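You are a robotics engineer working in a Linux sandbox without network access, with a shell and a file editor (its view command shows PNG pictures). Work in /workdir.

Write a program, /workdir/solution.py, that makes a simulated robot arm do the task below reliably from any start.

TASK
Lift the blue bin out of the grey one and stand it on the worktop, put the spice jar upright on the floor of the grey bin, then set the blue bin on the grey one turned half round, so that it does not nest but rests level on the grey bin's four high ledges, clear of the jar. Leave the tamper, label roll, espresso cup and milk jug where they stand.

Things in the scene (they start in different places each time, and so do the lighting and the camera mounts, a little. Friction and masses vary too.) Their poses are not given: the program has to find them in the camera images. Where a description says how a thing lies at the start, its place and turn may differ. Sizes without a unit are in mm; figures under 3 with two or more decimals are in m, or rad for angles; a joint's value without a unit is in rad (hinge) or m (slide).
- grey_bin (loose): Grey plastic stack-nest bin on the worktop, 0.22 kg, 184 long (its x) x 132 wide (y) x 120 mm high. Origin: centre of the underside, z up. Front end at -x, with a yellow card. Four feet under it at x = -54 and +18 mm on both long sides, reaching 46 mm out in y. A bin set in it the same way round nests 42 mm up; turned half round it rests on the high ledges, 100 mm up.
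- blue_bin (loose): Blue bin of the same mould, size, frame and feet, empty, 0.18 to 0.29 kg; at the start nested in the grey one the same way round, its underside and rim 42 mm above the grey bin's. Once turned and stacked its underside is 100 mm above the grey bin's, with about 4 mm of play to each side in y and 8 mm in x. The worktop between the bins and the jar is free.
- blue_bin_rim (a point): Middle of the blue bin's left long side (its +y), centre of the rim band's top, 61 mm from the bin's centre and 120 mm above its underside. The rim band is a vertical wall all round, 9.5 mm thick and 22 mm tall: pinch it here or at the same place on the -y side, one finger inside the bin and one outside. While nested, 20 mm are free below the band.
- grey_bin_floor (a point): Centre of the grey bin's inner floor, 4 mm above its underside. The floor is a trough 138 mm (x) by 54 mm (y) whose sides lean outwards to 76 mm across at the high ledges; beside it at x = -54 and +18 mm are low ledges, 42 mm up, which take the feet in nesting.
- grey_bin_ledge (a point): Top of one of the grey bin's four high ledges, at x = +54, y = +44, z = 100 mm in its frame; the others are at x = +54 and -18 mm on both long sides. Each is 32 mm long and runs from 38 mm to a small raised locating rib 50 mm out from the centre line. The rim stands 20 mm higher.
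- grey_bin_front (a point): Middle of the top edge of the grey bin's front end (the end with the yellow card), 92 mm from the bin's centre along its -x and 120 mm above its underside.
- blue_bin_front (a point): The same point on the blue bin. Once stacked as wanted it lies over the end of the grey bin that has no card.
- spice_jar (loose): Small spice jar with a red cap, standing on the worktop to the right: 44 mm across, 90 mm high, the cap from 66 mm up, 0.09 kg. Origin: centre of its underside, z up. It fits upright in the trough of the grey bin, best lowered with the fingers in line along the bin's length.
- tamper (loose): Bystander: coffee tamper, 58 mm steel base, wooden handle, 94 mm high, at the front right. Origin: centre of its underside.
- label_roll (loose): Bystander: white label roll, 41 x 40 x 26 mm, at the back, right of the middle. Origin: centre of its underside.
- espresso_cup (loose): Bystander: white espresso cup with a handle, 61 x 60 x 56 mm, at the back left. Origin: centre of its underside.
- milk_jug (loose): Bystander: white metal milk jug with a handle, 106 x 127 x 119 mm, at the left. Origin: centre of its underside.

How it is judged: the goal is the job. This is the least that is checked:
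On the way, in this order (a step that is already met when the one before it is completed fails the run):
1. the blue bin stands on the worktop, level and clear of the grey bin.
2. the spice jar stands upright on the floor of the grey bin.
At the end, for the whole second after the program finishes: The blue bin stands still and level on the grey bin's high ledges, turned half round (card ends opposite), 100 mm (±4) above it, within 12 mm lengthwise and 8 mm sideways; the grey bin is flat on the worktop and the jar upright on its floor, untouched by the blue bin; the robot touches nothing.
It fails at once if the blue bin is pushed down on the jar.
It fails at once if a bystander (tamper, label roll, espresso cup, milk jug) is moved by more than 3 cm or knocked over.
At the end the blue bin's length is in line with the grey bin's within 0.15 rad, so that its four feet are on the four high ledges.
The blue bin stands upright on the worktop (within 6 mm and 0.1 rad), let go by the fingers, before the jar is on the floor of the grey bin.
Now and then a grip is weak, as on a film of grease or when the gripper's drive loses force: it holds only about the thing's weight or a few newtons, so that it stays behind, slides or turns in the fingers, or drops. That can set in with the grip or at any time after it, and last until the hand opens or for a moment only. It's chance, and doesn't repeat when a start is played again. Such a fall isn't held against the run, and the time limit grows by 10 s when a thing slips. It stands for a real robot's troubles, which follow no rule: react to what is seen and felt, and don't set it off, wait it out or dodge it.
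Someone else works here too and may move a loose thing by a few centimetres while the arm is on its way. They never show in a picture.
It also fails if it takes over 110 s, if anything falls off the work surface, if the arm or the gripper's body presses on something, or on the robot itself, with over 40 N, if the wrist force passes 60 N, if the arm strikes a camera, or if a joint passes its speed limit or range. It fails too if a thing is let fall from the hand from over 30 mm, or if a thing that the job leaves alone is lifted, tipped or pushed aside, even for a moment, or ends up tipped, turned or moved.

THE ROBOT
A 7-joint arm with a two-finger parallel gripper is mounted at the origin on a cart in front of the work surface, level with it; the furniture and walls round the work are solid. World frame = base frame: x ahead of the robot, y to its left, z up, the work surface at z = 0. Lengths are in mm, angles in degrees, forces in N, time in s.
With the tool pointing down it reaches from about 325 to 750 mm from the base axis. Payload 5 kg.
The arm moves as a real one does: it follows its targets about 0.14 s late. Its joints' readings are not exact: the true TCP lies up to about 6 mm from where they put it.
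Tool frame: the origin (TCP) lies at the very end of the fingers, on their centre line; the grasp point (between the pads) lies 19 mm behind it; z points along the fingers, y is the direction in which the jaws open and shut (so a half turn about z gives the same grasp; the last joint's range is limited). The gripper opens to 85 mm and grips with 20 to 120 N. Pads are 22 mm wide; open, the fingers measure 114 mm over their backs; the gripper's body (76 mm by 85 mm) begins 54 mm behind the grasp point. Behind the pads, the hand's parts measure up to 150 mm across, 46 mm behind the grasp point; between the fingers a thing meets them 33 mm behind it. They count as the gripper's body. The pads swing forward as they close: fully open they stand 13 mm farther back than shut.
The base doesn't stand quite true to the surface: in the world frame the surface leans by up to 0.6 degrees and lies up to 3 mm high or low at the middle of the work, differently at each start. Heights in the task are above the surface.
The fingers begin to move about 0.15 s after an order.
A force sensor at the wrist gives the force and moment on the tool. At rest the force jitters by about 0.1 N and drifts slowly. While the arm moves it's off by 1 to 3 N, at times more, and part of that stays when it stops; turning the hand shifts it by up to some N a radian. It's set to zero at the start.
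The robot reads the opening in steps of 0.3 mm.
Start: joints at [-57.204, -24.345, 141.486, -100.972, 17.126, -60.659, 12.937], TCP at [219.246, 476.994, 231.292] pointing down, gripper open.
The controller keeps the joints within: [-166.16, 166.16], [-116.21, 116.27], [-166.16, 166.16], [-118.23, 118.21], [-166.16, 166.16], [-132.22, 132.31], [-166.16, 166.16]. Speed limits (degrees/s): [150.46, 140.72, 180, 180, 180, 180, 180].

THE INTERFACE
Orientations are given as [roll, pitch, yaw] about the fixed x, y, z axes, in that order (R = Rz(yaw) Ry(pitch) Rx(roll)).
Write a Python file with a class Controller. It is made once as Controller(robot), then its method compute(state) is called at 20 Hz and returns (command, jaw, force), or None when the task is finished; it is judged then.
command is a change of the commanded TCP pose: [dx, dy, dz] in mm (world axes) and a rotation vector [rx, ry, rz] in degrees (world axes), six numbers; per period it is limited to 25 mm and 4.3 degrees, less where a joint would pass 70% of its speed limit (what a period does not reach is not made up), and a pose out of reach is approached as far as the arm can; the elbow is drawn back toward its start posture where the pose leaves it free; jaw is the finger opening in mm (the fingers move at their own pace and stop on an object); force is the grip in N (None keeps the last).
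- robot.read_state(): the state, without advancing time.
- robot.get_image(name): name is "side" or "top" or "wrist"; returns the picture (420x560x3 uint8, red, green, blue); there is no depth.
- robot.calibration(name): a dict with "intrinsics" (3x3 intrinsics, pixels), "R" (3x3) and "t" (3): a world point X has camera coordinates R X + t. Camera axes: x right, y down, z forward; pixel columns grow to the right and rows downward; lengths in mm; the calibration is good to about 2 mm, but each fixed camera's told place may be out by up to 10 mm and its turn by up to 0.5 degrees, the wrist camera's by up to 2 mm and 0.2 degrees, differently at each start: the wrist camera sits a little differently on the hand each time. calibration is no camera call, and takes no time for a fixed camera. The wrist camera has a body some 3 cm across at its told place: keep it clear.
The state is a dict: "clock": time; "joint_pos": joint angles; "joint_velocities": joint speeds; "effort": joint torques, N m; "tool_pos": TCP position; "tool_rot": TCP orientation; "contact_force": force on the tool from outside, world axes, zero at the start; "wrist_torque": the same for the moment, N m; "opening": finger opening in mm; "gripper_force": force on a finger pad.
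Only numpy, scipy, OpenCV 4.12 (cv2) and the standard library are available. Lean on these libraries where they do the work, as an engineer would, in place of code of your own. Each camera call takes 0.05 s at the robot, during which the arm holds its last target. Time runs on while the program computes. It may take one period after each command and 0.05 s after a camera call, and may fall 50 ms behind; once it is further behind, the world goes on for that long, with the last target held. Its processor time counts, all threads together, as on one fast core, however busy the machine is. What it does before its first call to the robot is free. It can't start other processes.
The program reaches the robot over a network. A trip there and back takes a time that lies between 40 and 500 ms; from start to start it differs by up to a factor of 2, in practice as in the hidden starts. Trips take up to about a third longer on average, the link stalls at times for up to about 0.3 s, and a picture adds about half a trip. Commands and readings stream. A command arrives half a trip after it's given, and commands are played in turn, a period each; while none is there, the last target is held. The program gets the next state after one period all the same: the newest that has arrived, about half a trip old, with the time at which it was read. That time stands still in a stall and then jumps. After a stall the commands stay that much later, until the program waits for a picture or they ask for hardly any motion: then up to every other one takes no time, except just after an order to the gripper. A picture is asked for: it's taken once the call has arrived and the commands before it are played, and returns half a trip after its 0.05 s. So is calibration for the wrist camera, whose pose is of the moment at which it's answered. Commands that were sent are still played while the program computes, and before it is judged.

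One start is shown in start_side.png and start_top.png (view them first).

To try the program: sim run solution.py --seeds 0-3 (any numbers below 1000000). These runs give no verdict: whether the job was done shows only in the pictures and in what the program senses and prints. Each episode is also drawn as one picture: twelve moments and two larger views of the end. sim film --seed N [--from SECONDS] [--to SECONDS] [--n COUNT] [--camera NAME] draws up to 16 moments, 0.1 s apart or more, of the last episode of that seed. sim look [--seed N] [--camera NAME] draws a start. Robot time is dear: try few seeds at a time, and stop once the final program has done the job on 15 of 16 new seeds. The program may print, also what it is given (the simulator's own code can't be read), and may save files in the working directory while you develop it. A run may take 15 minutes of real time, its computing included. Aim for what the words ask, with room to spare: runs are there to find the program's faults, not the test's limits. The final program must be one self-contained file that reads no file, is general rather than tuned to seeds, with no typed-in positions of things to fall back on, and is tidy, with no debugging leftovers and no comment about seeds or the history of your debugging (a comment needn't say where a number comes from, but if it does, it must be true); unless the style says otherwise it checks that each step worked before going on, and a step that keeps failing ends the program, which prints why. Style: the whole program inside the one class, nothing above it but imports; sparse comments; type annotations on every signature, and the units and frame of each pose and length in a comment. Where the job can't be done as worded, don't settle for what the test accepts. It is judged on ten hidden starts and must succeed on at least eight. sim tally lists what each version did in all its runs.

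View /workdir/start_side.png

View /workdir/start_top.png

```bash
cd /workdir; ls -la; sim --help; sim run --help; sim look --help; sim film --help; nproc; python3 -V
```

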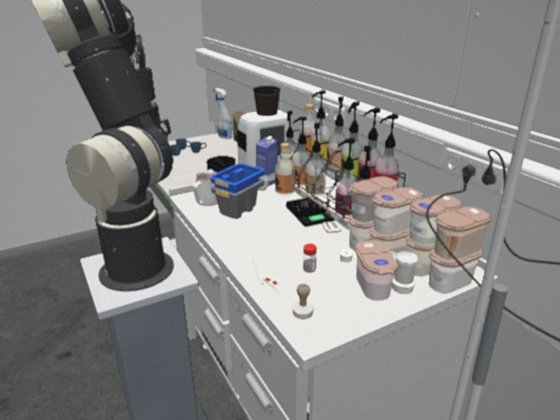

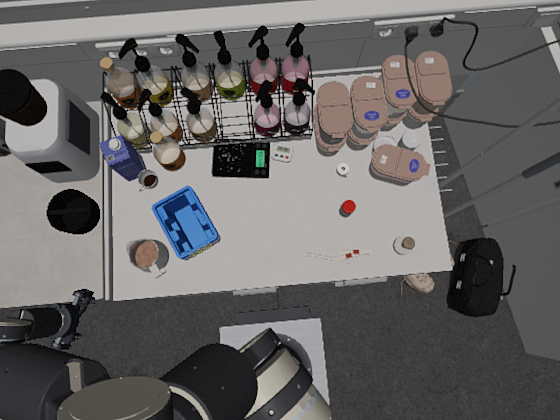

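```text
total 740
drwxr-xr-x  3 agent agent   4096 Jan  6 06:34 .
drwxr-xr-x 23 root  root    4096 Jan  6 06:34 ..
drwxr-xr-x  2 agent agent   4096 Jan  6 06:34 pics
-rw-r--r--  1 agent agent 385890 Jan  1  1970 start_side.png
-rw-r--r--  1 agent agent 355288 Jan  1  1970 start_top.png
usage: sim [-h] {run,look,film,tally} ...

positional arguments:
  {run,look,film,tally}

options:
  -h, --help            show this help message and exit
usage: sim run [-h] [--seeds SEEDS] [--film] program

positional arguments:
  program

options:
  -h, --help     show this help message and exit
  --seeds SEEDS
  --film
usage: sim look [-h] [--seed SEED] [--camera CAMERA]

options:
  -h, --help       show this help message and exit
  --seed SEED
  --camera CAMERA
usage: sim film [-h] [--seed SEED] [--from START] [--to STOP] [--n N]
                [--camera CAMERA]

options:
  -h, --help       show this help message and exit
  --seed SEED
  --from START
  --to STOP
  --n N
  --camera CAMERA
4
Python 3.13.15
```

```bash
cd /workdir; for s in 0 1 2 3 4 5; do sim look --seed $s --camera top; done; sim look --seed 0 --camera wrist; sim look --seed 0; ls pics; sim tally; python3 -c "import cv2,scipy,matplotlib; print(scipy.__version__)"
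```

```text
picture: /workdir/pics/look_1.png
picture: /workdir/pics/look_2.png
picture: /workdir/pics/look_3.png
picture: /workdir/pics/look_4.png
picture: /workdir/pics/look_5.png
picture: /workdir/pics/look_6.png
picture: /workdir/pics/look_7.png
picture: /workdir/pics/look_8.png
look_1.png
look_2.png
look_3.png
look_4.png
look_5.png
look_6.png
look_7.png
look_8.png
no runs yet
Traceback (most recent call last):
  File "<string>", line 1, in <module>
    import cv2,scipy,matplotlib; print(scipy.__version__)
    ^^^^^^^^^^^^^^^^^^^^^^^^^^^
ModuleNotFoundError: No module named 'matplotlib'
```

```bash
cd /workdir; python3 -c "
import cv2,numpy as np
im=[cv2.imread(f'pics/look_{i}.png') for i in range(1,9)]
print([i.shape for i in im])
cv2.imwrite('m.png',np.vstack([np.hstack(im[i:i+2]) for i in (0,2,4,6)]))"
```

View /workdir/m.png

```text
[(420, 560, 3), (420, 560, 3), (420, 560, 3), (420, 560, 3), (420, 560, 3), (420, 560, 3), (420, 560, 3), (420, 560, 3)]
```

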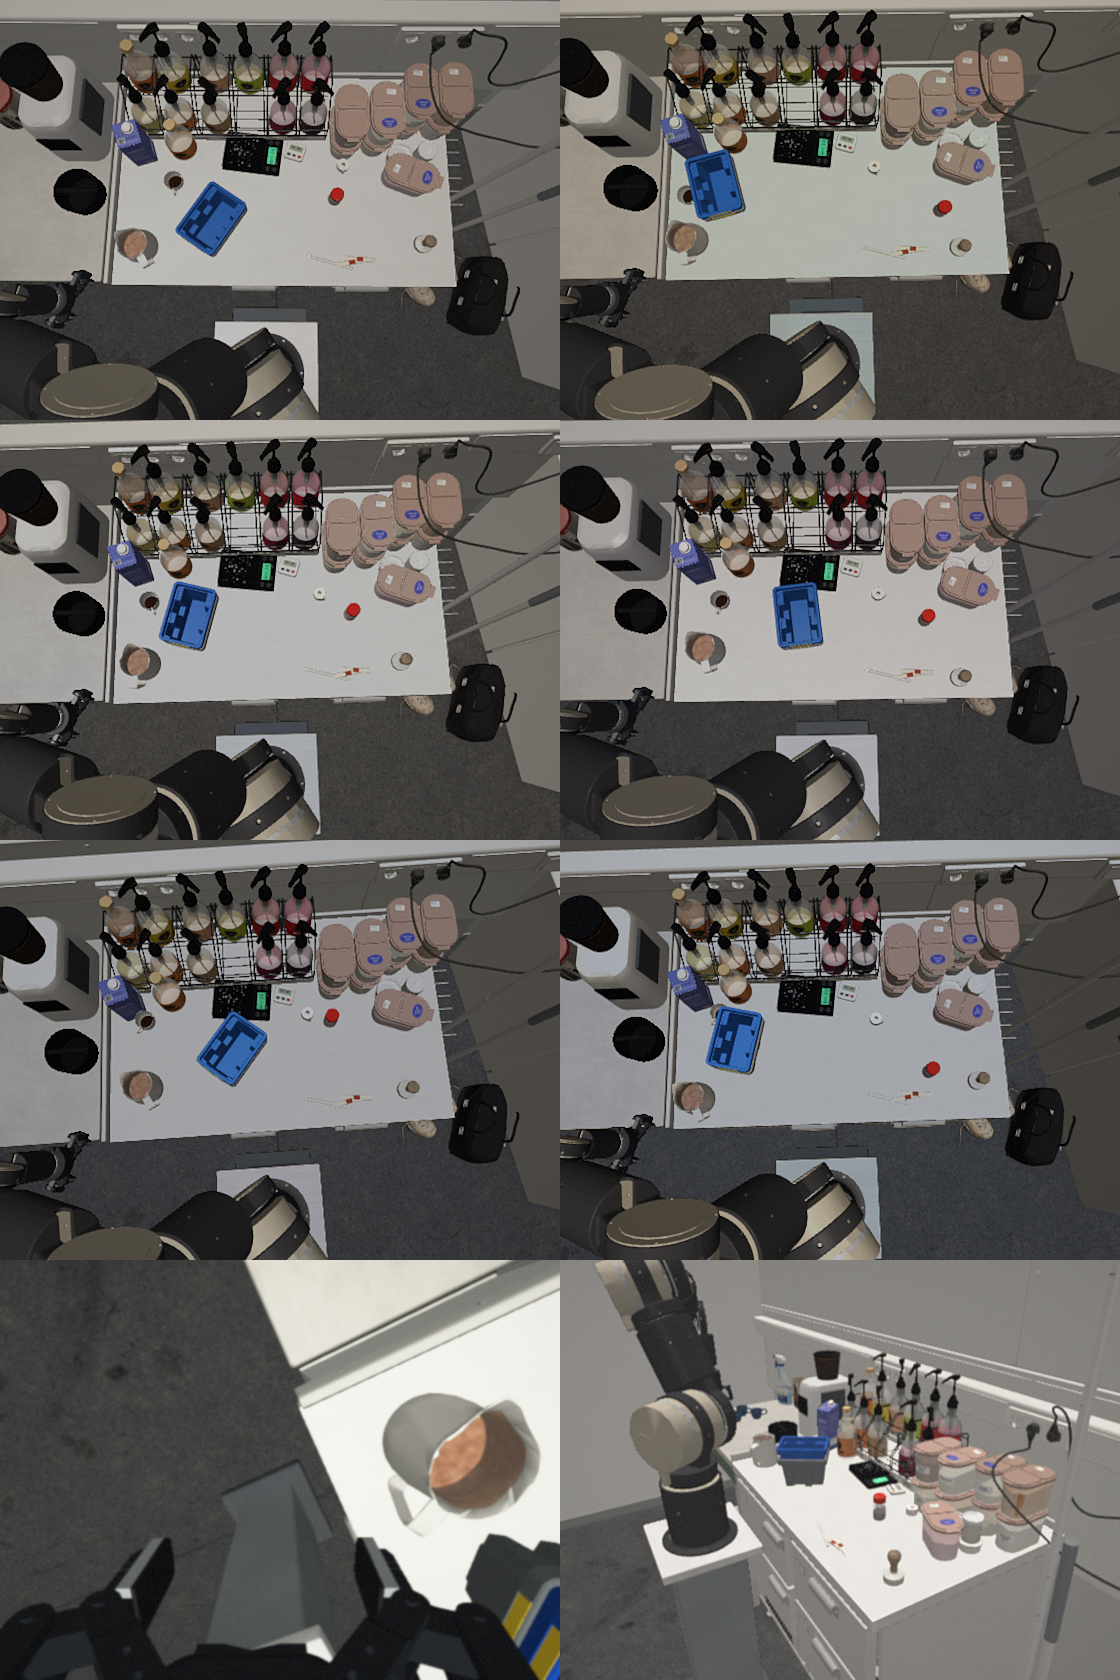

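```bash
cd /workdir; mkdir -p d; cat > probe.py <<'E'
import numpy as np, cv2, pickle, time
from scipy.spatial.transform import Rotation as Ro
np.set_printoptions(precision=3,suppress=True,linewidth=150)
class Controller:
    def __init__(s,robot):
        s.r=robot; s.g=None; s.log=[]; s.shots=[]; s.jaw=85
    def shot(s,n):
        t=s.st['clock']
        im=s.r.get_image(n); c=s.r.calibration(n); st=s.r.read_state()
        s.shots.append((n,im,c,st)); print(n,t,st['clock'])
    def move(s,p,R,v=12,w=3):
        p=np.array(p,float); d=p-s.p; rv=(R*s.R.inv()).as_rotvec(degrees=True)
        n=int(max(np.linalg.norm(d)/v,np.linalg.norm(rv)/w,4)*1.5)+1
        u=np.linspace(0,1,n+1); u=3*u**2-2*u**3
        for k in np.diff(u): yield np.r_[d*k,rv*k]
        s.p=p;s.R=R
        for k in range(14): yield np.zeros(6)
        print('at',p,np.array(s.st['tool_pos']),np.array(s.st['tool_rot']),np.array(s.st['joint_pos']),np.array(s.st['contact_force']))
    def run(s):
        print(s.st)
        s.p=np.array(s.st['tool_pos']); s.R=Ro.from_euler('xyz',s.st['tool_rot'],degrees=True)
        for n in ('top','side','wrist'):
            s.shot(n); c=s.shots[-1][2]; print(c); print('pos',-np.array(c['R']).T@c['t'])
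        c=s.shots[-1][2]; R=np.array(c['R'])
        print('cam in tool',s.R.inv().apply(-R.T@c['t']-s.p),s.R.inv().as_matrix()@R.T)
        y0=s.st['tool_rot'][2]
        D=lambda y:Ro.from_euler('xyz',[180,0,y],degrees=True)
        yield from s.move(s.p+[0,0,100],s.R)
        for p,y in [([400,150,330],y0),([400,150,330],y0-40),([450,120,260],y0-80),([450,-50,330],y0-120),([450,-150,250],y0-40),([450,0,330],y0+30)]:
            yield from s.move(p,D(y)); s.shot('wrist'); s.shot('top'); s.shot('side')
        pickle.dump((s.log,s.shots),open('d/probe.pkl','wb'))
    def compute(s,st):
        s.st=st
        if s.g is None: s.g=s.run()
        c=next(s.g,None)
        if c is None: return None
        s.log.append((st,c))
        return c,s.jaw,None
E
time sim run probe.py --seeds 0
```

```text
seed 0: ran (24.34 s)
  peaks (forces smoothed over 0.04 s; joint_speed as a share of its limit): {'wrist_N': 1.02, 'joint_speed': 0.43}
  printed:
    {'clock': 0.0, 'joint_pos': array([ -57.204,  -24.37 ,  141.496, -100.995,   17.128,  -60.66 ,   12.938]), 'joint_velocities': array([-0.102, -0.042, -0.077,  0.013,  0.045,  0.149,  0.019]), 'effort': array([ -0.212,  55.441, -11.472,  23.16 ,  -1.855,  -0.068,   0.008]), 'tool_pos': array([219.208, 476.737, 231.036]), 'tool_rot': array([179.974,   0.042,  65.315]), 'contact_force': array([0., 0., 0.]), 'wrist_torque': array([-0.004, -0.002, -0.005]), 'gripper_force': 0.0, 'opening': 85.37400000000001}
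    top 0.0 0.2167
    {'intrinsics': array([[437.828,   0.   , 277.813],
           [  0.   , 437.828, 204.116],
           [  0.   ,   0.   ,   1.   ]]), 'R': array([[-0.   , -1.   , -0.003],
           [-0.981,  0.001, -0.196],
           [ 0.196,  0.003, -0.981]]), 't': array([ -35.232,  517.5  , 1335.3  ])}
    pos [ 246.203  -40.132 1410.62 ]
    side 0.0 0.5333
    {'intrinsics': array([[464.325,   0.   , 281.309],
           [  0.   , 464.325, 211.957],
           [  0.   ,   0.   ,   1.   ]]), 'R': array([[ 0.866, -0.5  , -0.028],
           [-0.24 , -0.366, -0.899],
           [ 0.44 ,  0.785, -0.436]]), 't': array([-444.237,  199.915, 1482.292])}
    pos [ -219.295 -1312.652   814.467]
    wrist 0.0 1.0167
    {'intrinsics': array([[318.82 ,   0.   , 283.144],
           [  0.   , 318.82 , 210.352],
           [  0.   ,   0.   ,   1.   ]]), 'R': array([[ 0.908, -0.418,  0.001],
           [-0.395, -0.858,  0.329],
           [-0.137, -0.299, -0.944]]), 't': array([ -9.088, 453.916, 552.665])}
    pos [263.43  550.745 372.62 ]
    cam in tool [  85.61     9.338 -141.642] [[-0.001 -0.945 -0.328]
     [ 1.    -0.001 -0.   ]
     [-0.    -0.328  0.945]]
    at [219.208 476.737 331.036] [219.429 476.721 330.295] [179.81    0.111  65.292] [-52.902 -17.566 136.629 -91.125  12.167 -76.389  16.845] [-0.275  0.491 -0.506]
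    at [400. 150. 330.] [399.954 150.43  330.247] [-179.985   -0.032   65.352] [ -87.865   12.415  152.107 -111.424   -5.854  -79.608    0.491] [-0.24   0.23  -0.315]
    wrist 5.4167 5.9333
    top 5.4167 6.2167
    side 5.4167 6.5167
    at [400. 150. 330.] [400.042 150.22  330.247] [-179.98    -0.037   25.315] [ -96.434    8.109  158.76  -109.726   -3.003  -77.813   37.824] [ 2.522 -1.178  0.021]
    wrist 8.2667 8.85
    top 8.2667 9.15
    side 8.2667 9.45
    at [450. 120. 260.] [449.987 120.666 261.183] [-179.722   -0.018  -14.672] [-102.481   -5.64   149.172 -111.795    3.367  -63.145   59.964] [ 3.139 -3.96  -0.353]
    wrist 11.2 11.725
    top 11.2 12.0417
    side 11.2 12.3333
    at [450. -50. 330.] [449.847 -49.401 330.145] [179.954  -0.056 -54.625] [-118.201    4.518  149.119 -106.74    -2.437  -77.192   86.152] [ 2.225 -6.83   0.07 ]
    wrist 14.1917 14.6833
    top 14.1917 14.975
    side 14.1917 15.3167
    at [ 450. -150.  250.] [ 450.12  -149.634  250.447] [-179.96    -0.085   25.32 ] [-135.42    -9.348  146.126 -111.062    5.998  -61.216  -17.162] [ 1.983 -1.132 -0.411]
    wrist 18.0167 18.5667
    top 18.0167 18.9083
    side 18.0167 19.2083
    at [450.   0. 330.] [450.176   0.181 330.329] [-179.987   -0.04    95.298] [-121.866    1.682  158.946 -105.058   -0.579  -76.503  -58.087] [-2.36   0.072 -0.368]
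    wrist 21.7083 22.3583
    top 21.7083 22.6417
    side 21.7083 22.925
seed 0 drawn, picture: /workdir/pics/film_1_0.png
1 run

real	0m33.409s
user	0m0.024s
sys	0m0.005s
```

```bash
cd /workdir; python3 -c "
import cv2,numpy as np,pickle
log,sh=pickle.load(open('d/probe.pkl','rb'))
im=[s[1][:,:,::-1] for s in sh if s[0]=='wrist'][1:]
cv2.imwrite('m.png',np.vstack([np.hstack(im[i:i+2]) for i in (0,2,4)]))
im=[s[1][:,:,::-1] for s in sh if s[0]!='wrist'][2:]
cv2.imwrite('m2.png',np.vstack([np.hstack(im[i:i+4]) for i in (0,4,8)]))
print([round(l[0]['clock'],3) for l in log[:60]])"
```

View /workdir/m.png

View /workdir/m2.png

```text
[0.0, 1.05, 1.1, 1.158, 1.217, 1.275, 1.3, 1.358, 1.417, 1.458, 1.517, 1.55, 1.617, 1.65, 1.708, 1.758, 1.808, 1.833, 1.908, 1.942, 2.008, 2.033, 2.117, 2.15, 2.2, 2.267, 2.3, 2.358, 2.417, 2.475, 2.508, 2.567, 2.608, 2.667, 2.692, 2.767, 2.817, 2.858, 2.925, 2.967, 3.017, 3.067, 3.117, 3.15, 3.217, 3.267, 3.317, 3.367, 3.425, 3.467, 3.492, 3.558, 3.617, 3.667, 3.717, 3.758, 3.808, 3.842, 3.908, 3.967]
```

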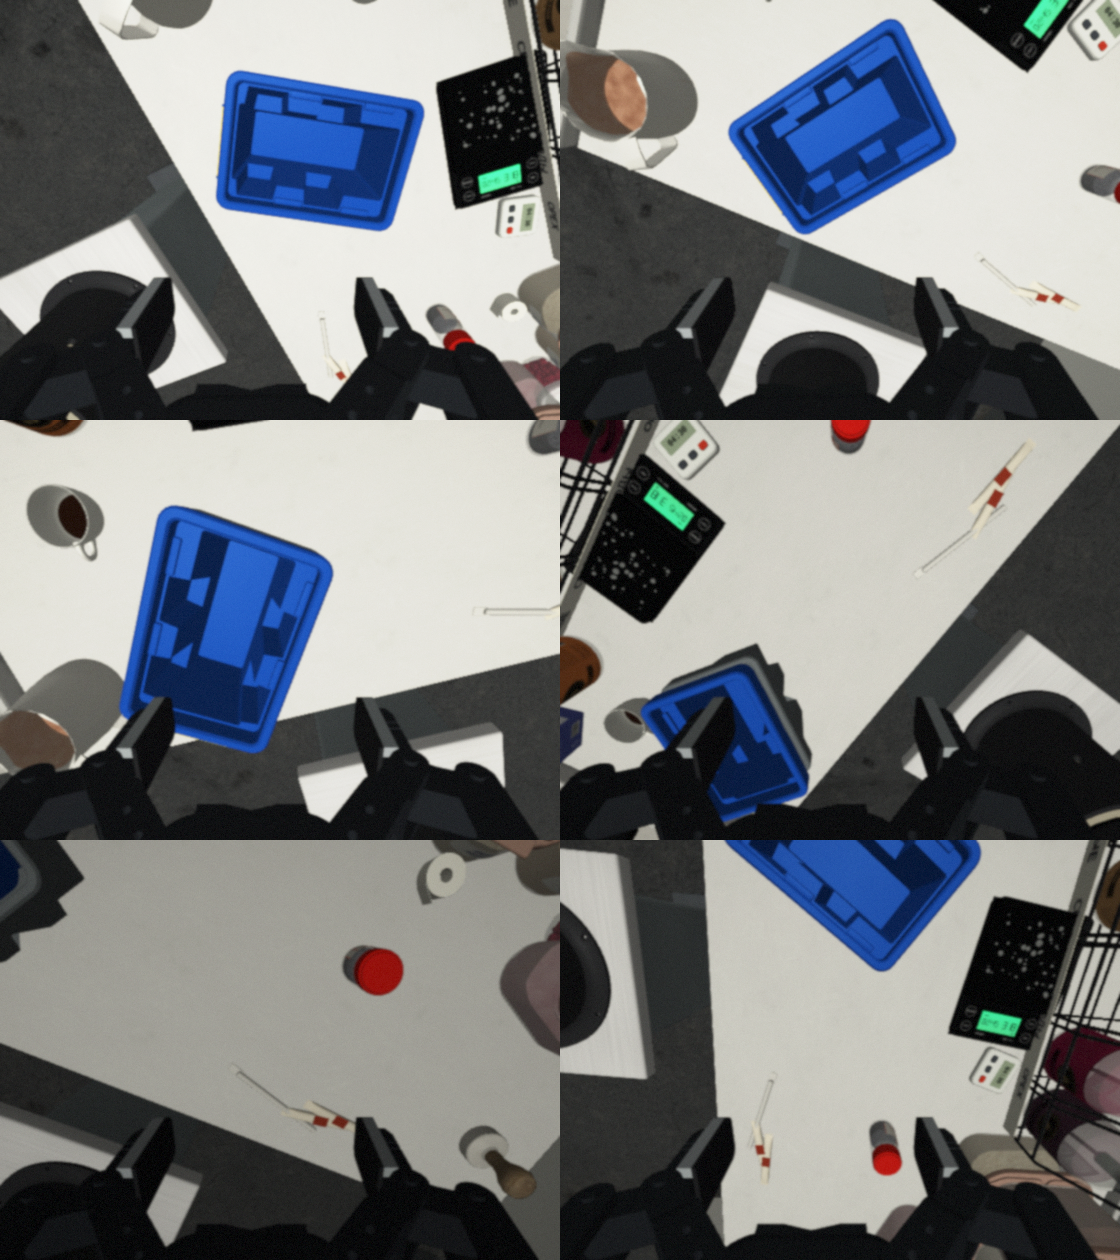

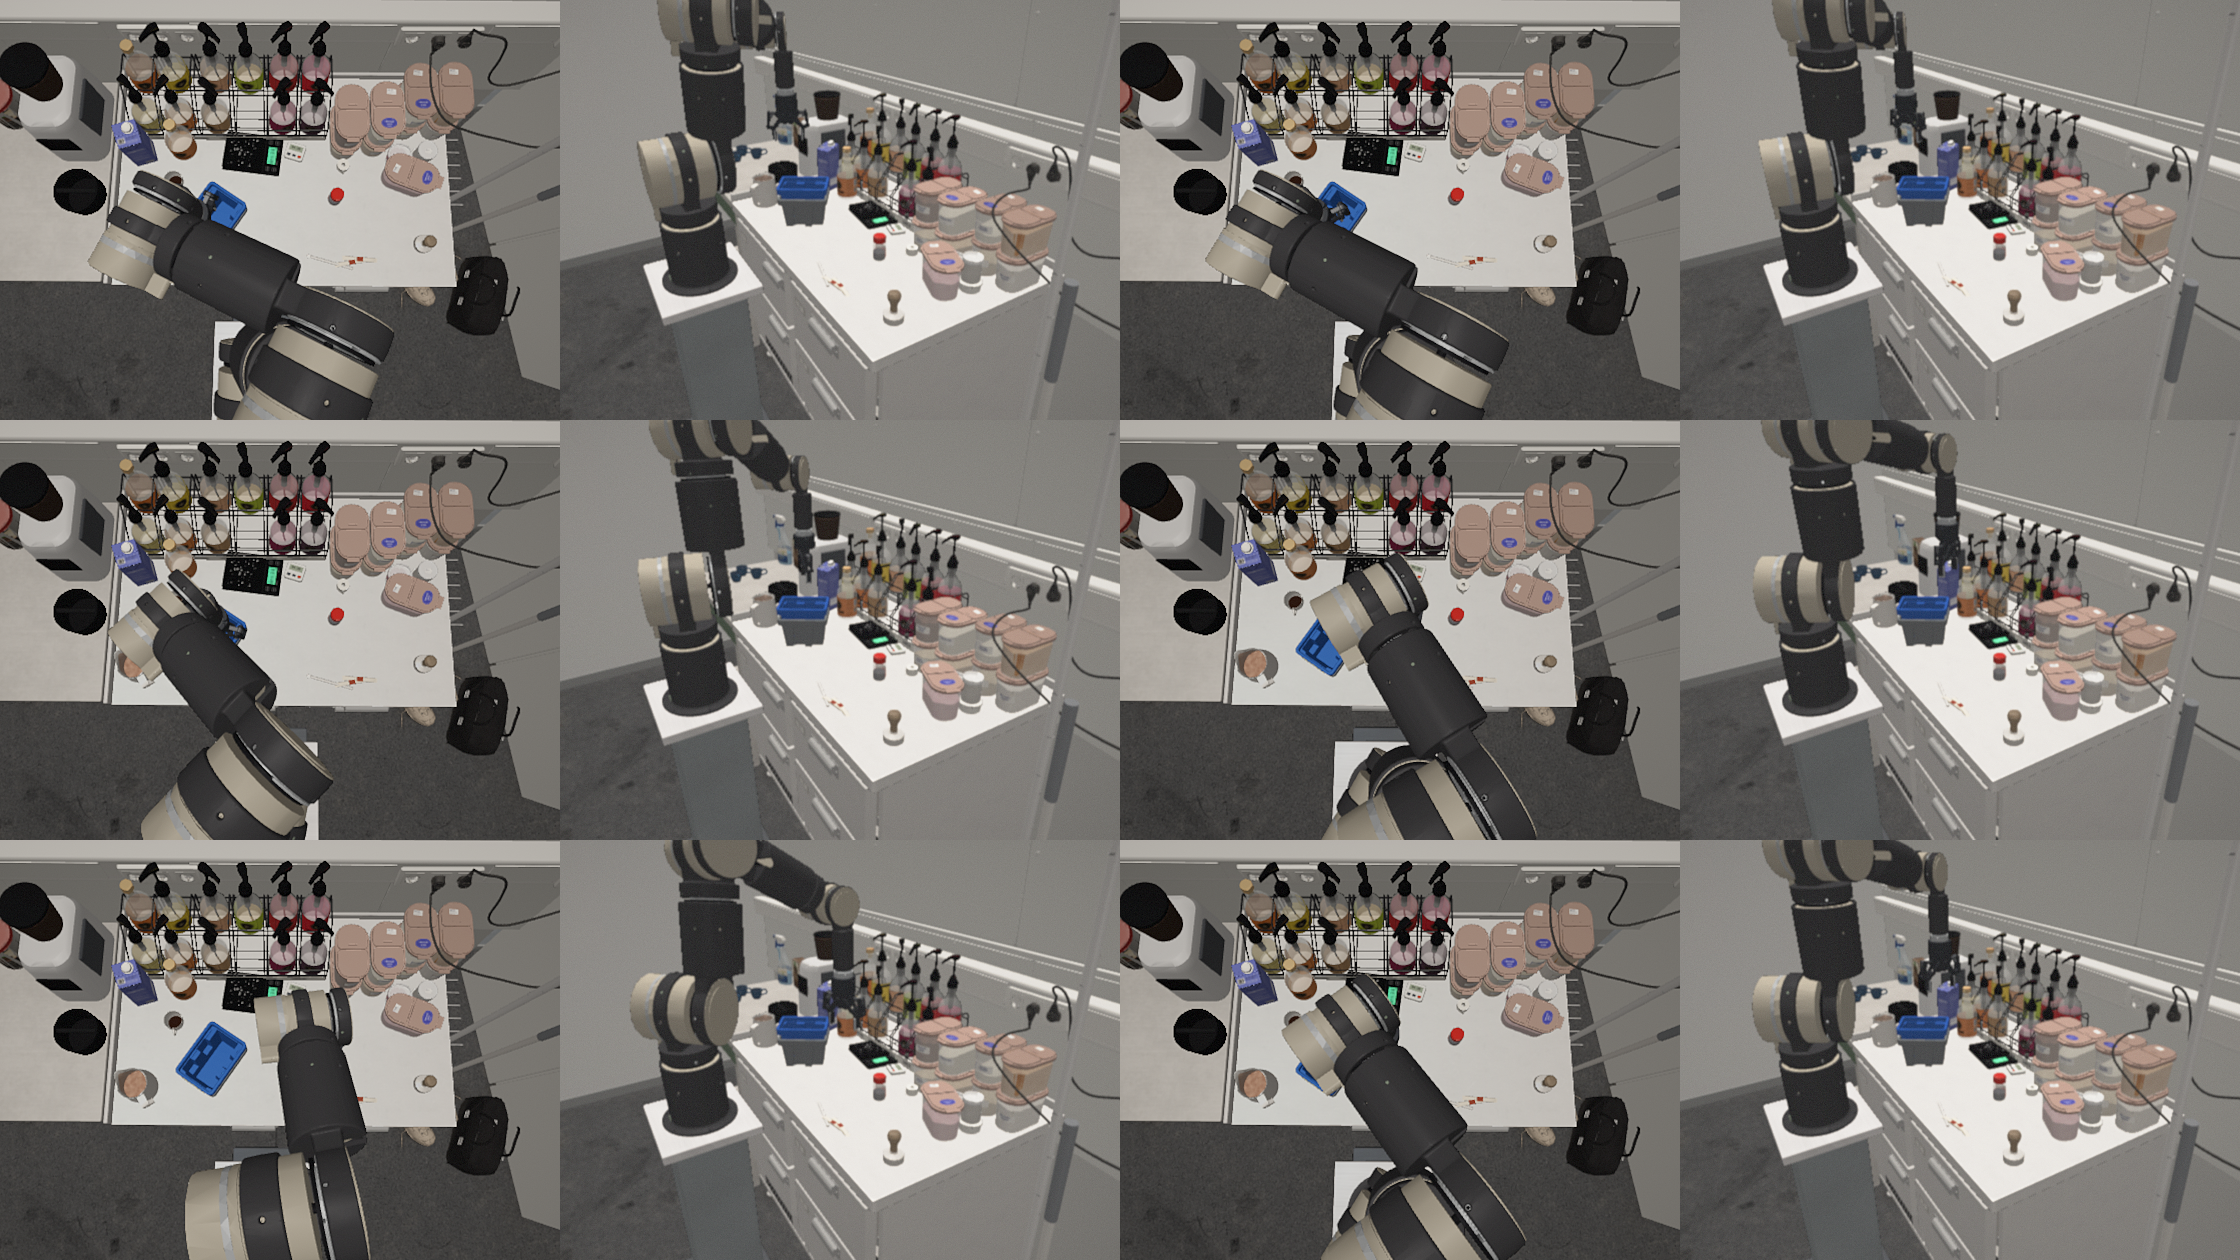

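```bash
cd /workdir; cat > kin.py <<'E'
import cv2,numpy as np,pickle
from scipy.spatial.transform import Rotation as Ro
from scipy.optimize import least_squares
np.set_printoptions(precision=2,suppress=True,linewidth=150)
log,sh=pickle.load(open('d/probe.pkl','rb'))
Q=np.radians([l[0]['joint_pos'] for l in log[::6]]);P=np.array([l[0]['tool_pos'] for l in log[::6]]);R=Ro.from_euler('xyz',[l[0]['tool_rot'] for l in log[::6]],degrees=True)
import itertools
def fk(q,sg,L):
    r=Ro.identity(len(q));p=np.zeros((len(q),3))
    for i in range(7):
        ax=np.array([0,0,1.]) if i%2==0 else np.array([0,1.,0])
        r=r*Ro.from_rotvec(q[:,i:i+1]*ax*sg[i]); p=p+r.apply(L[i])
    return p,r
best=[]
for sg in itertools.product([1,-1],repeat=7):
    _,r=fk(Q,sg,np.zeros((7,3)))
    for b in (0,90,180,270):
        e=(Ro.from_euler('z',b,degrees=True)*r).inv()*R; best.append(((e*e.mean().inv()).magnitude().mean(),sg,b,e.mean().as_euler('xyz',degrees=True)))
best.sort(key=lambda x:x[0]); [print(b) for b in best[:5]]
_,sg,b,e=best[0]; B=Ro.from_euler('z',b,degrees=True)
s=least_squares(lambda x:np.r_[(B.apply(fk(Q,sg,x.reshape(7,3))[0])-P).ravel(),1e-4*x],np.zeros(21)); print(s.x.reshape(7,3),abs(s.fun).max())
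n,im,c,st=sh[0]
K,Rc,t=c['intrinsics'],c['R'],c['t']
H=K@np.c_[Rc[:,0],Rc[:,1],t]; M=np.array([[0,-1,900],[-1,0,650],[0,0,1.]])
o=cv2.warpPerspective(im[:,:,::-1],H@M,(1300,750),flags=cv2.WARP_INVERSE_MAP|cv2.INTER_CUBIC)
for x in range(200,900,100): cv2.line(o,(0,900-x),(1300,900-x),(0,160,0));cv2.putText(o,str(x),(0,900-x),0,.5,(0,255,255))
for y in range(-600,700,100): cv2.line(o,(650-y,0),(650-y,750),(0,160,0));cv2.putText(o,str(y),(650-y,740),0,.5,(0,255,255))
cv2.imwrite('m.png',o)
w=[s for s in sh if s[0]=='wrist']
cv2.imwrite('m2.png',np.hstack([cv2.resize(w[1][1][50:260,200:440,::-1],None,fx=4,fy=4,interpolation=cv2.INTER_CUBIC),cv2.resize(w[4][1][200:410,50:290,::-1],None,fx=4,fy=4,interpolation=cv2.INTER_CUBIC)]))
for n,im,c,st in w:
    Rt=Ro.from_euler('xyz',st['tool_rot'],degrees=True);print(Rt.inv().apply(-c['R'].T@c['t']-st['tool_pos']),(Rt.inv()*Ro.from_matrix(c['R'].T)).as_euler('xyz',degrees=True))
E
python3 kin.py
```

View /workdir/m.png

View /workdir/m2.png

```text
(np.float64(9.872473130408327e-16), (1, -1, 1, 1, 1, 1, 1), 180, array([0.  , 0.  , 0.01]))
(np.float64(1.2341878973625852e-15), (1, 1, 1, -1, 1, -1, 1), 0, array([   0.  ,    0.  , -179.99]))
(np.float64(0.004850538895742654), (1, -1, 1, 1, 1, 1, 1), 270, array([-0.01,  0.13, 90.01]))
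(np.float64(0.004850538895742774), (1, -1, 1, 1, 1, 1, 1), 90, array([  0.13,   0.01, -89.99]))
(np.float64(0.004850538895742775), (1, 1, 1, -1, 1, -1, 1), 90, array([ -0.01,   0.13, -89.99]))
[[  0.   -55.25 362.64]
 [ -0.   -55.25 210.59]
 [ -0.    47.84 210.59]
 [ -0.    47.83 170.11]
 [  0.    34.6  170.12]
 [ -0.    34.6  186.45]
 [  0.     0.   186.45]] 0.03626415882415394
[  85.61    9.34 -141.64] [-19.16   0.    90.04]
[  85.61    9.34 -141.64] [-19.16   0.    90.04]
[  85.6     9.34 -141.64] [-19.16   0.    90.04]
[  85.6     9.33 -141.64] [-19.16   0.    90.04]
[  85.6     9.34 -141.64] [-19.16   0.    90.04]
[  85.61    9.34 -141.64] [-19.16   0.    90.04]
[  85.62    9.35 -141.68] [-19.16   0.01  90.04]
```

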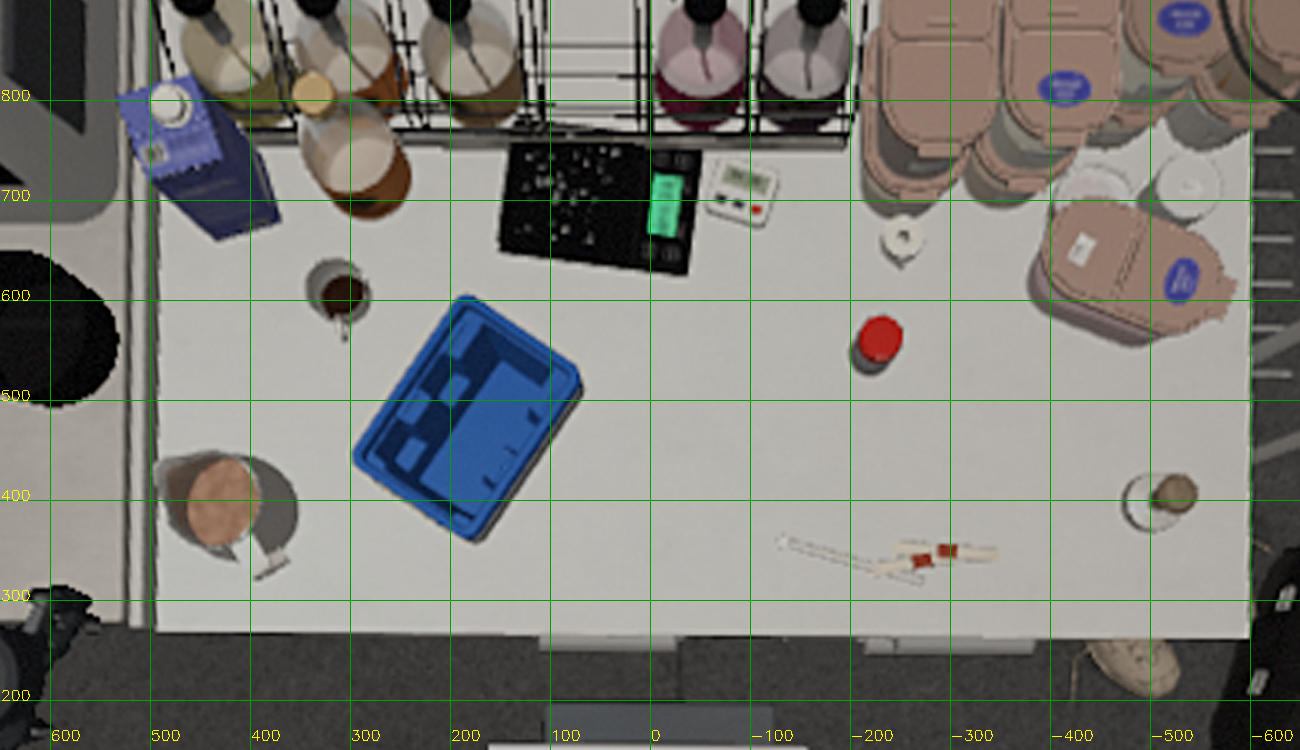

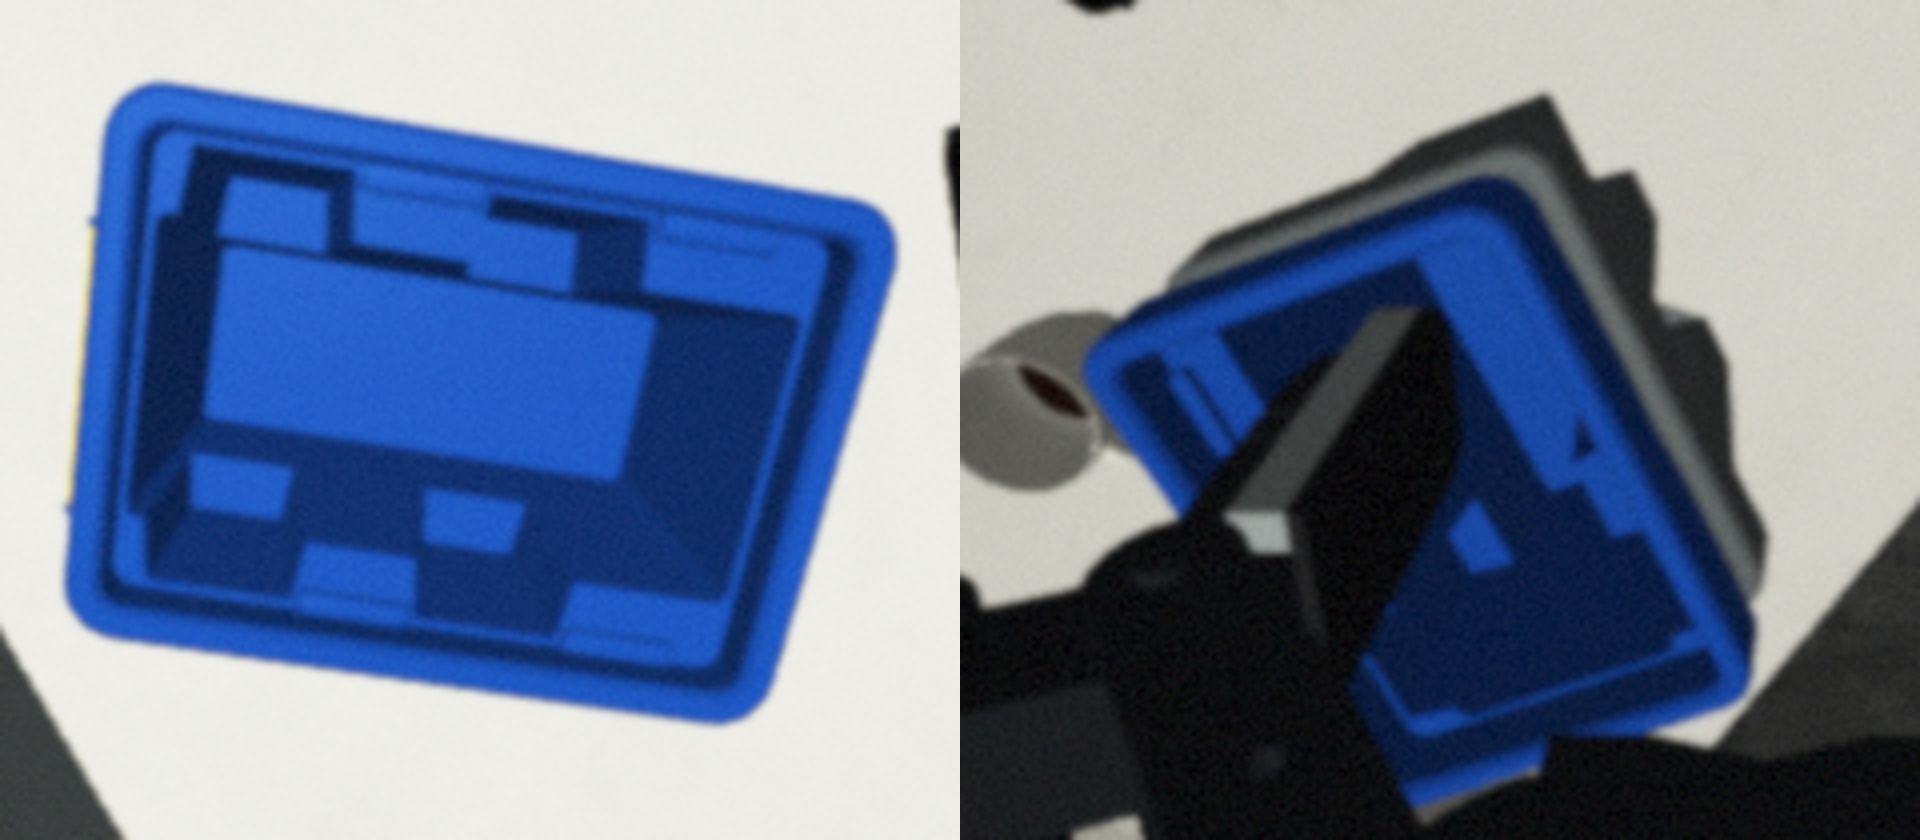

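```bash
cd /workdir; for s in $(seq 6 25); do sim look --seed $s --camera top >/dev/null; done; python3 -c "
import cv2,numpy as np
im=[cv2.imread(f'pics/look_{i}.png')[90:320,80:490] for i in range(9,29)]
for i,m in enumerate(im): im[i]=cv2.putText(m.copy(),str(i+6),(5,225),0,.6,(0,255,255),2)
cv2.imwrite('m.png',np.vstack([np.hstack(im[i:i+4]) for i in range(0,20,4)]))"
```

View /workdir/m.png

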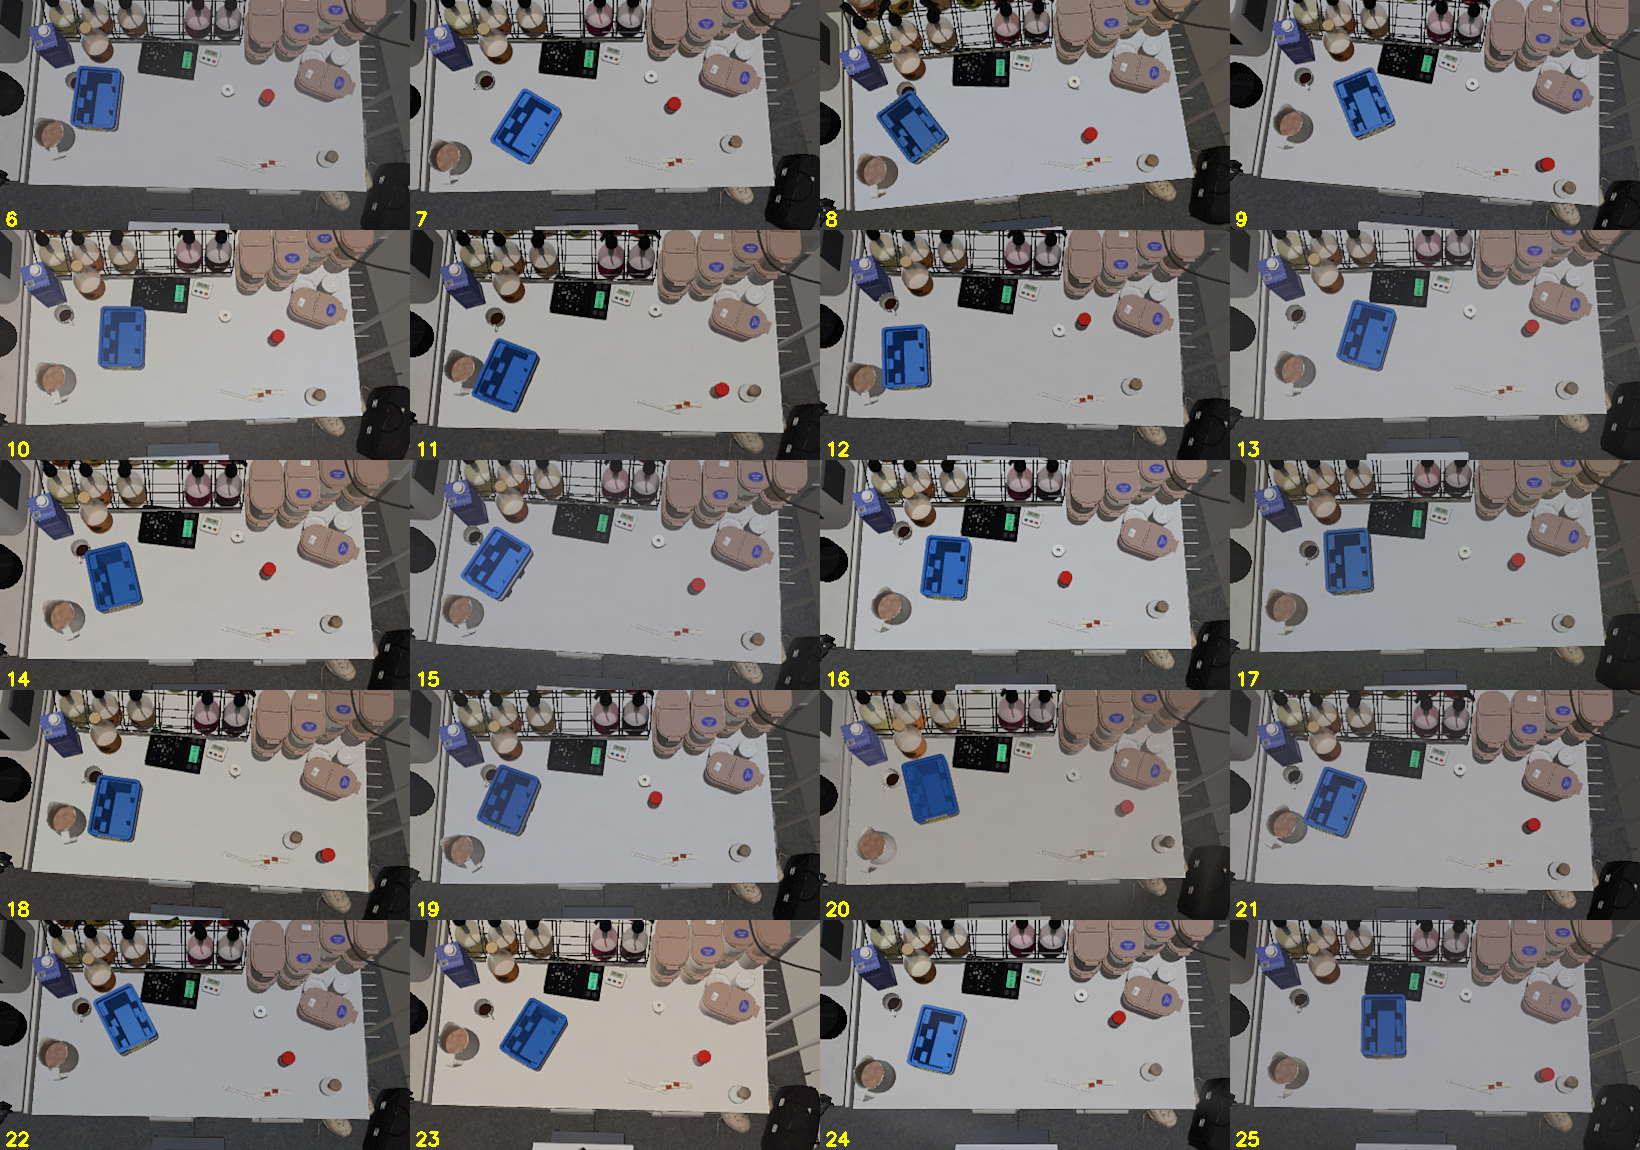

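```bash
cd /workdir; cat > a.py <<'E'
import cv2,numpy as np,pickle
np.set_printoptions(precision=3,suppress=True,linewidth=170)
log,sh=pickle.load(open('d/probe.pkl','rb'))
p=log[0][0]['tool_pos'].copy()
for i,(s,c) in enumerate(log):
    p=p+c[:3]
    if 160<i<200 or 290<i<312: print(i,round(s['clock'],2),p,s['tool_pos']-p,round(abs(s['joint_velocities']).max(),2),s['contact_force'],s['wrist_torque'])
E
python3 a.py
cat > fit.py <<'E'
import cv2,numpy as np,pickle,time
from scipy.spatial.transform import Rotation as Ro
from scipy.optimize import least_squares
np.set_printoptions(precision=2,suppress=True,linewidth=170)
log,sh=pickle.load(open('d/probe.pkl','rb'))
def proj(c,X):
    u=(X@c['R'].T+c['t'])@c['intrinsics'].T; return u[...,:2]/u[...,2:]
n,im,c,st=[s for s in sh if s[0]=='wrist'][2]
from itertools import count
out=[]
for k in (1,2,3):
    n,im,c,st=[s for s in sh if s[0]=='wrist'][k]
    K,Rc,t=c['intrinsics'],c['R'],c['t']
    H=K@np.c_[Rc[:,0],Rc[:,1],t+162*Rc[:,2]]; M=np.array([[0,-.4,600],[-.4,0,280],[0,0,1.]])
    o=cv2.warpPerspective(im[:,:,::-1],H@M,(600,700),flags=cv2.WARP_INVERSE_MAP|cv2.INTER_CUBIC); out.append(o)
    m=((o[...,0].astype(int)-o[...,2])>80).astype('u1'); cs=max(cv2.findContours(m,0,2)[0],key=cv2.contourArea); r=cv2.minAreaRect(cs); print(M@[*r[0],1],np.array(r[1])*.4,r[2])
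cv2.imwrite('m.png',np.hstack(out))
E
python3 fit.py
```

View /workdir/m.png

```text
161 12.47 [450.    106.363 265.615] [ 0.017 13.869 -5.461] 0.07 [ 3.19  -4.066 -0.019] [-0.135 -0.122 -0.043]
162 12.53 [450.     99.391 268.486] [ 0.018 20.828 -8.329] 0.06 [ 3.34  -4.021 -0.16 ] [-0.149 -0.107 -0.039]
163 12.57 [450.     91.329 271.806] [  0.021  28.889 -11.648] 0.75 [ 3.342 -4.022 -0.076] [-0.156 -0.13  -0.043]
164 12.62 [450.     82.345 275.505] [  0.063  37.809 -15.3  ] 3.24 [ 3.262 -4.026 -0.225] [-0.134 -0.122 -0.039]
165 12.67 [450.     72.606 279.515] [  0.126  47.304 -19.099] 6.82 [ 2.707 -3.937 -0.557] [-0.101 -0.104 -0.039]
166 12.74 [450.     62.281 283.767] [  0.216  54.242 -21.987] 14.61 [ 3.079 -4.025  0.424] [-0.086 -0.117 -0.048]
167 12.79 [450.     51.536 288.191] [  0.116  60.464 -24.841] 19.6 [ 2.331 -2.992 -0.522] [-0.091 -0.135 -0.049]
168 12.83 [450.     40.54  292.719] [  0.038  66.731 -27.553] 23.69 [ 1.925 -3.568  0.563] [-0.112 -0.12  -0.045]
169 12.88 [450.     29.46  297.281] [  0.045  71.124 -29.264] 27.92 [ 2.145 -3.5    0.006] [-0.128 -0.121 -0.051]
170 12.92 [450.     18.464 301.809] [  0.095  77.184 -31.564] 26.99 [ 3.425 -5.255 -0.924] [-0.154 -0.116 -0.051]
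171 12.95 [450.      7.719 306.233] [  0.195  83.068 -33.65 ] 27.58 [ 3.23  -5.708  1.009] [-0.173 -0.125 -0.061]
172 13.02 [450.     -2.606 310.485] [  0.342  83.014 -32.993] 32.85 [ 4.431 -6.557 -0.741] [-0.138 -0.123 -0.051]
173 13.08 [450.    -12.345 314.495] [ -0.038  80.271 -31.969] 35.74 [ 5.472 -4.669  0.345] [-0.14  -0.117 -0.065]
174 13.13 [450.    -21.329 318.194] [ -0.301  79.059 -31.574] 36.32 [ 3.201 -5.463  0.834] [-0.167 -0.108 -0.043]
175 13.18 [450.    -29.391 321.514] [ -0.272  76.614 -30.4  ] 35.82 [ 3.104 -4.464  0.577] [-0.173 -0.111 -0.062]
176 13.23 [450.    -36.363 324.385] [ -0.128  72.818 -28.592] 34.54 [ 3.296 -5.136 -0.985] [-0.204 -0.122 -0.057]
177 13.28 [450.    -42.078 326.738] [ -0.012  67.598 -26.267] 32.56 [ 2.607 -5.439 -1.87 ] [-0.216 -0.118 -0.072]
178 13.3 [450.    -46.367 328.504] [  0.021  68.243 -26.495] 31.78 [ 5.053 -5.896 -1.238] [-0.195 -0.108 -0.057]
179 13.38 [450.    -49.064 329.615] [  0.137  53.022 -20.211] 27.29 [ 3.506 -6.427 -0.775] [-0.237 -0.09  -0.07 ]
180 13.43 [450. -50. 330.] [  0.171  43.748 -16.495] 24.29 [ 1.868 -5.69   1.718] [-0.237 -0.099 -0.054]
181 13.47 [450. -50. 330.] [  0.183  35.728 -13.324] 21.74 [ 1.283 -5.757  1.262] [-0.239 -0.1   -0.077]
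182 13.53 [450. -50. 330.] [ 0.152 26.851 -9.881] 19.31 [ 1.706 -5.573 -0.767] [-0.25  -0.106 -0.06 ]
183 13.57 [450. -50. 330.] [ 0.13  18.999 -6.86 ] 17.64 [ 2.561 -7.092 -0.73 ] [-0.27  -0.096 -0.077]
184 13.62 [450. -50. 330.] [ 0.094 12.295 -4.321] 15.64 [ 1.136 -6.851 -1.109] [-0.253 -0.082 -0.074]
185 13.68 [450. -50. 330.] [ 0.112  6.771 -2.325] 13.18 [ 3.01  -6.973  0.757] [-0.284 -0.085 -0.085]
186 13.73 [450. -50. 330.] [ 0.245  2.131 -0.79 ] 10.14 [ 1.89  -7.114  0.399] [-0.286 -0.092 -0.063]
187 13.78 [450. -50. 330.] [ 0.369  0.052 -0.161] 7.51 [ 2.432 -7.63   0.704] [-0.282 -0.107 -0.06 ]
188 13.84 [450. -50. 330.] [ 0.235 -0.227 -0.05 ] 5.56 [ 2.182 -7.22   0.132] [-0.245 -0.082 -0.073]
189 13.88 [450. -50. 330.] [ 0.118  0.189 -0.119] 5.56 [ 2.039 -7.085 -0.223] [-0.22 -0.08 -0.07]
190 13.93 [450. -50. 330.] [ 0.006  0.734 -0.194] 5.12 [ 2.03  -6.68   0.163] [-0.219 -0.086 -0.067]
191 13.97 [450. -50. 330.] [-0.076  1.031 -0.217] 4.58 [ 1.703 -6.576  0.751] [-0.207 -0.091 -0.073]
192 14.02 [450. -50. 330.] [-0.167  1.127 -0.199] 4.74 [ 2.148 -6.579  0.258] [-0.223 -0.094 -0.057]
193 14.07 [450. -50. 330.] [-0.307  0.99  -0.117] 4.9 [ 2.342 -6.498  0.291] [-0.229 -0.083 -0.067]
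194 14.11 [450. -50. 330.] [-0.29   0.877 -0.047] 5.03 [ 2.235 -6.574  0.338] [-0.222 -0.075 -0.063]
195 14.19 [450.    -50.184 329.852] [-0.153  0.783  0.293] 4.88 [ 2.225 -6.83   0.07 ] [-0.239 -0.078 -0.07 ]
196 15.35 [450.    -50.725 329.42 ] [0.028 0.808 0.84 ] 0.1 [ 2.222 -7.039  0.067] [-0.224 -0.092 -0.069]
197 15.39 [450.    -51.603 328.717] [0.029 1.705 1.545] 0.17 [ 2.207 -6.984 -0.015] [-0.244 -0.083 -0.085]
198 15.47 [450.   -52.8  327.76] [0.027 2.964 2.494] 0.13 [ 2.264 -6.928 -0.088] [-0.226 -0.074 -0.061]
199 15.51 [450.    -54.297 326.562] [0.036 4.495 3.69 ] 0.13 [ 2.15  -6.965 -0.11 ] [-0.222 -0.077 -0.081]
291 21.31 [450.   0. 330.] [-0.128  0.929  0.406] 3.27 [-2.66   0.264 -0.341] [0.009 0.071 0.009]
292 21.36 [450.   0. 330.] [-0.148  1.059  0.491] 1.61 [-2.388  0.277  0.332] [ 0.006  0.082 -0.006]
293 21.41 [450.   0. 330.] [-0.158  0.77   0.457] 1.3 [-2.553  0.731  0.335] [ 0.001  0.082 -0.005]
294 21.47 [450.   0. 330.] [-0.124  0.281  0.382] 1.49 [-2.454 -0.174 -0.113] [ 0.008  0.079 -0.012]
295 21.5 [450.   0. 330.] [-0.068  0.06   0.357] 1.33 [-2.419  0.106 -0.314] [-0.006  0.068  0.005]
296 21.56 [450.   0. 330.] [ 0.011 -0.136  0.328] 1.21 [-2.395  0.171 -0.154] [-0.007  0.072 -0.006]
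297 21.59 [450.   0. 330.] [ 0.047 -0.131  0.325] 1.01 [-2.285 -0.004 -0.284] [-0.     0.065  0.012]
298 21.66 [450.   0. 330.] [0.119 0.028 0.325] 1.24 [-2.371  0.321 -0.337] [-0.007  0.07   0.008]
[450.09 162.94   1.  ] [131.91 185.27] 33.690067291259766
[449.89 164.48   1.  ] [132.14 185.73] 33.562744140625
[450.78 164.48   1.  ] [133.9  187.38] 33.6900634765625
```

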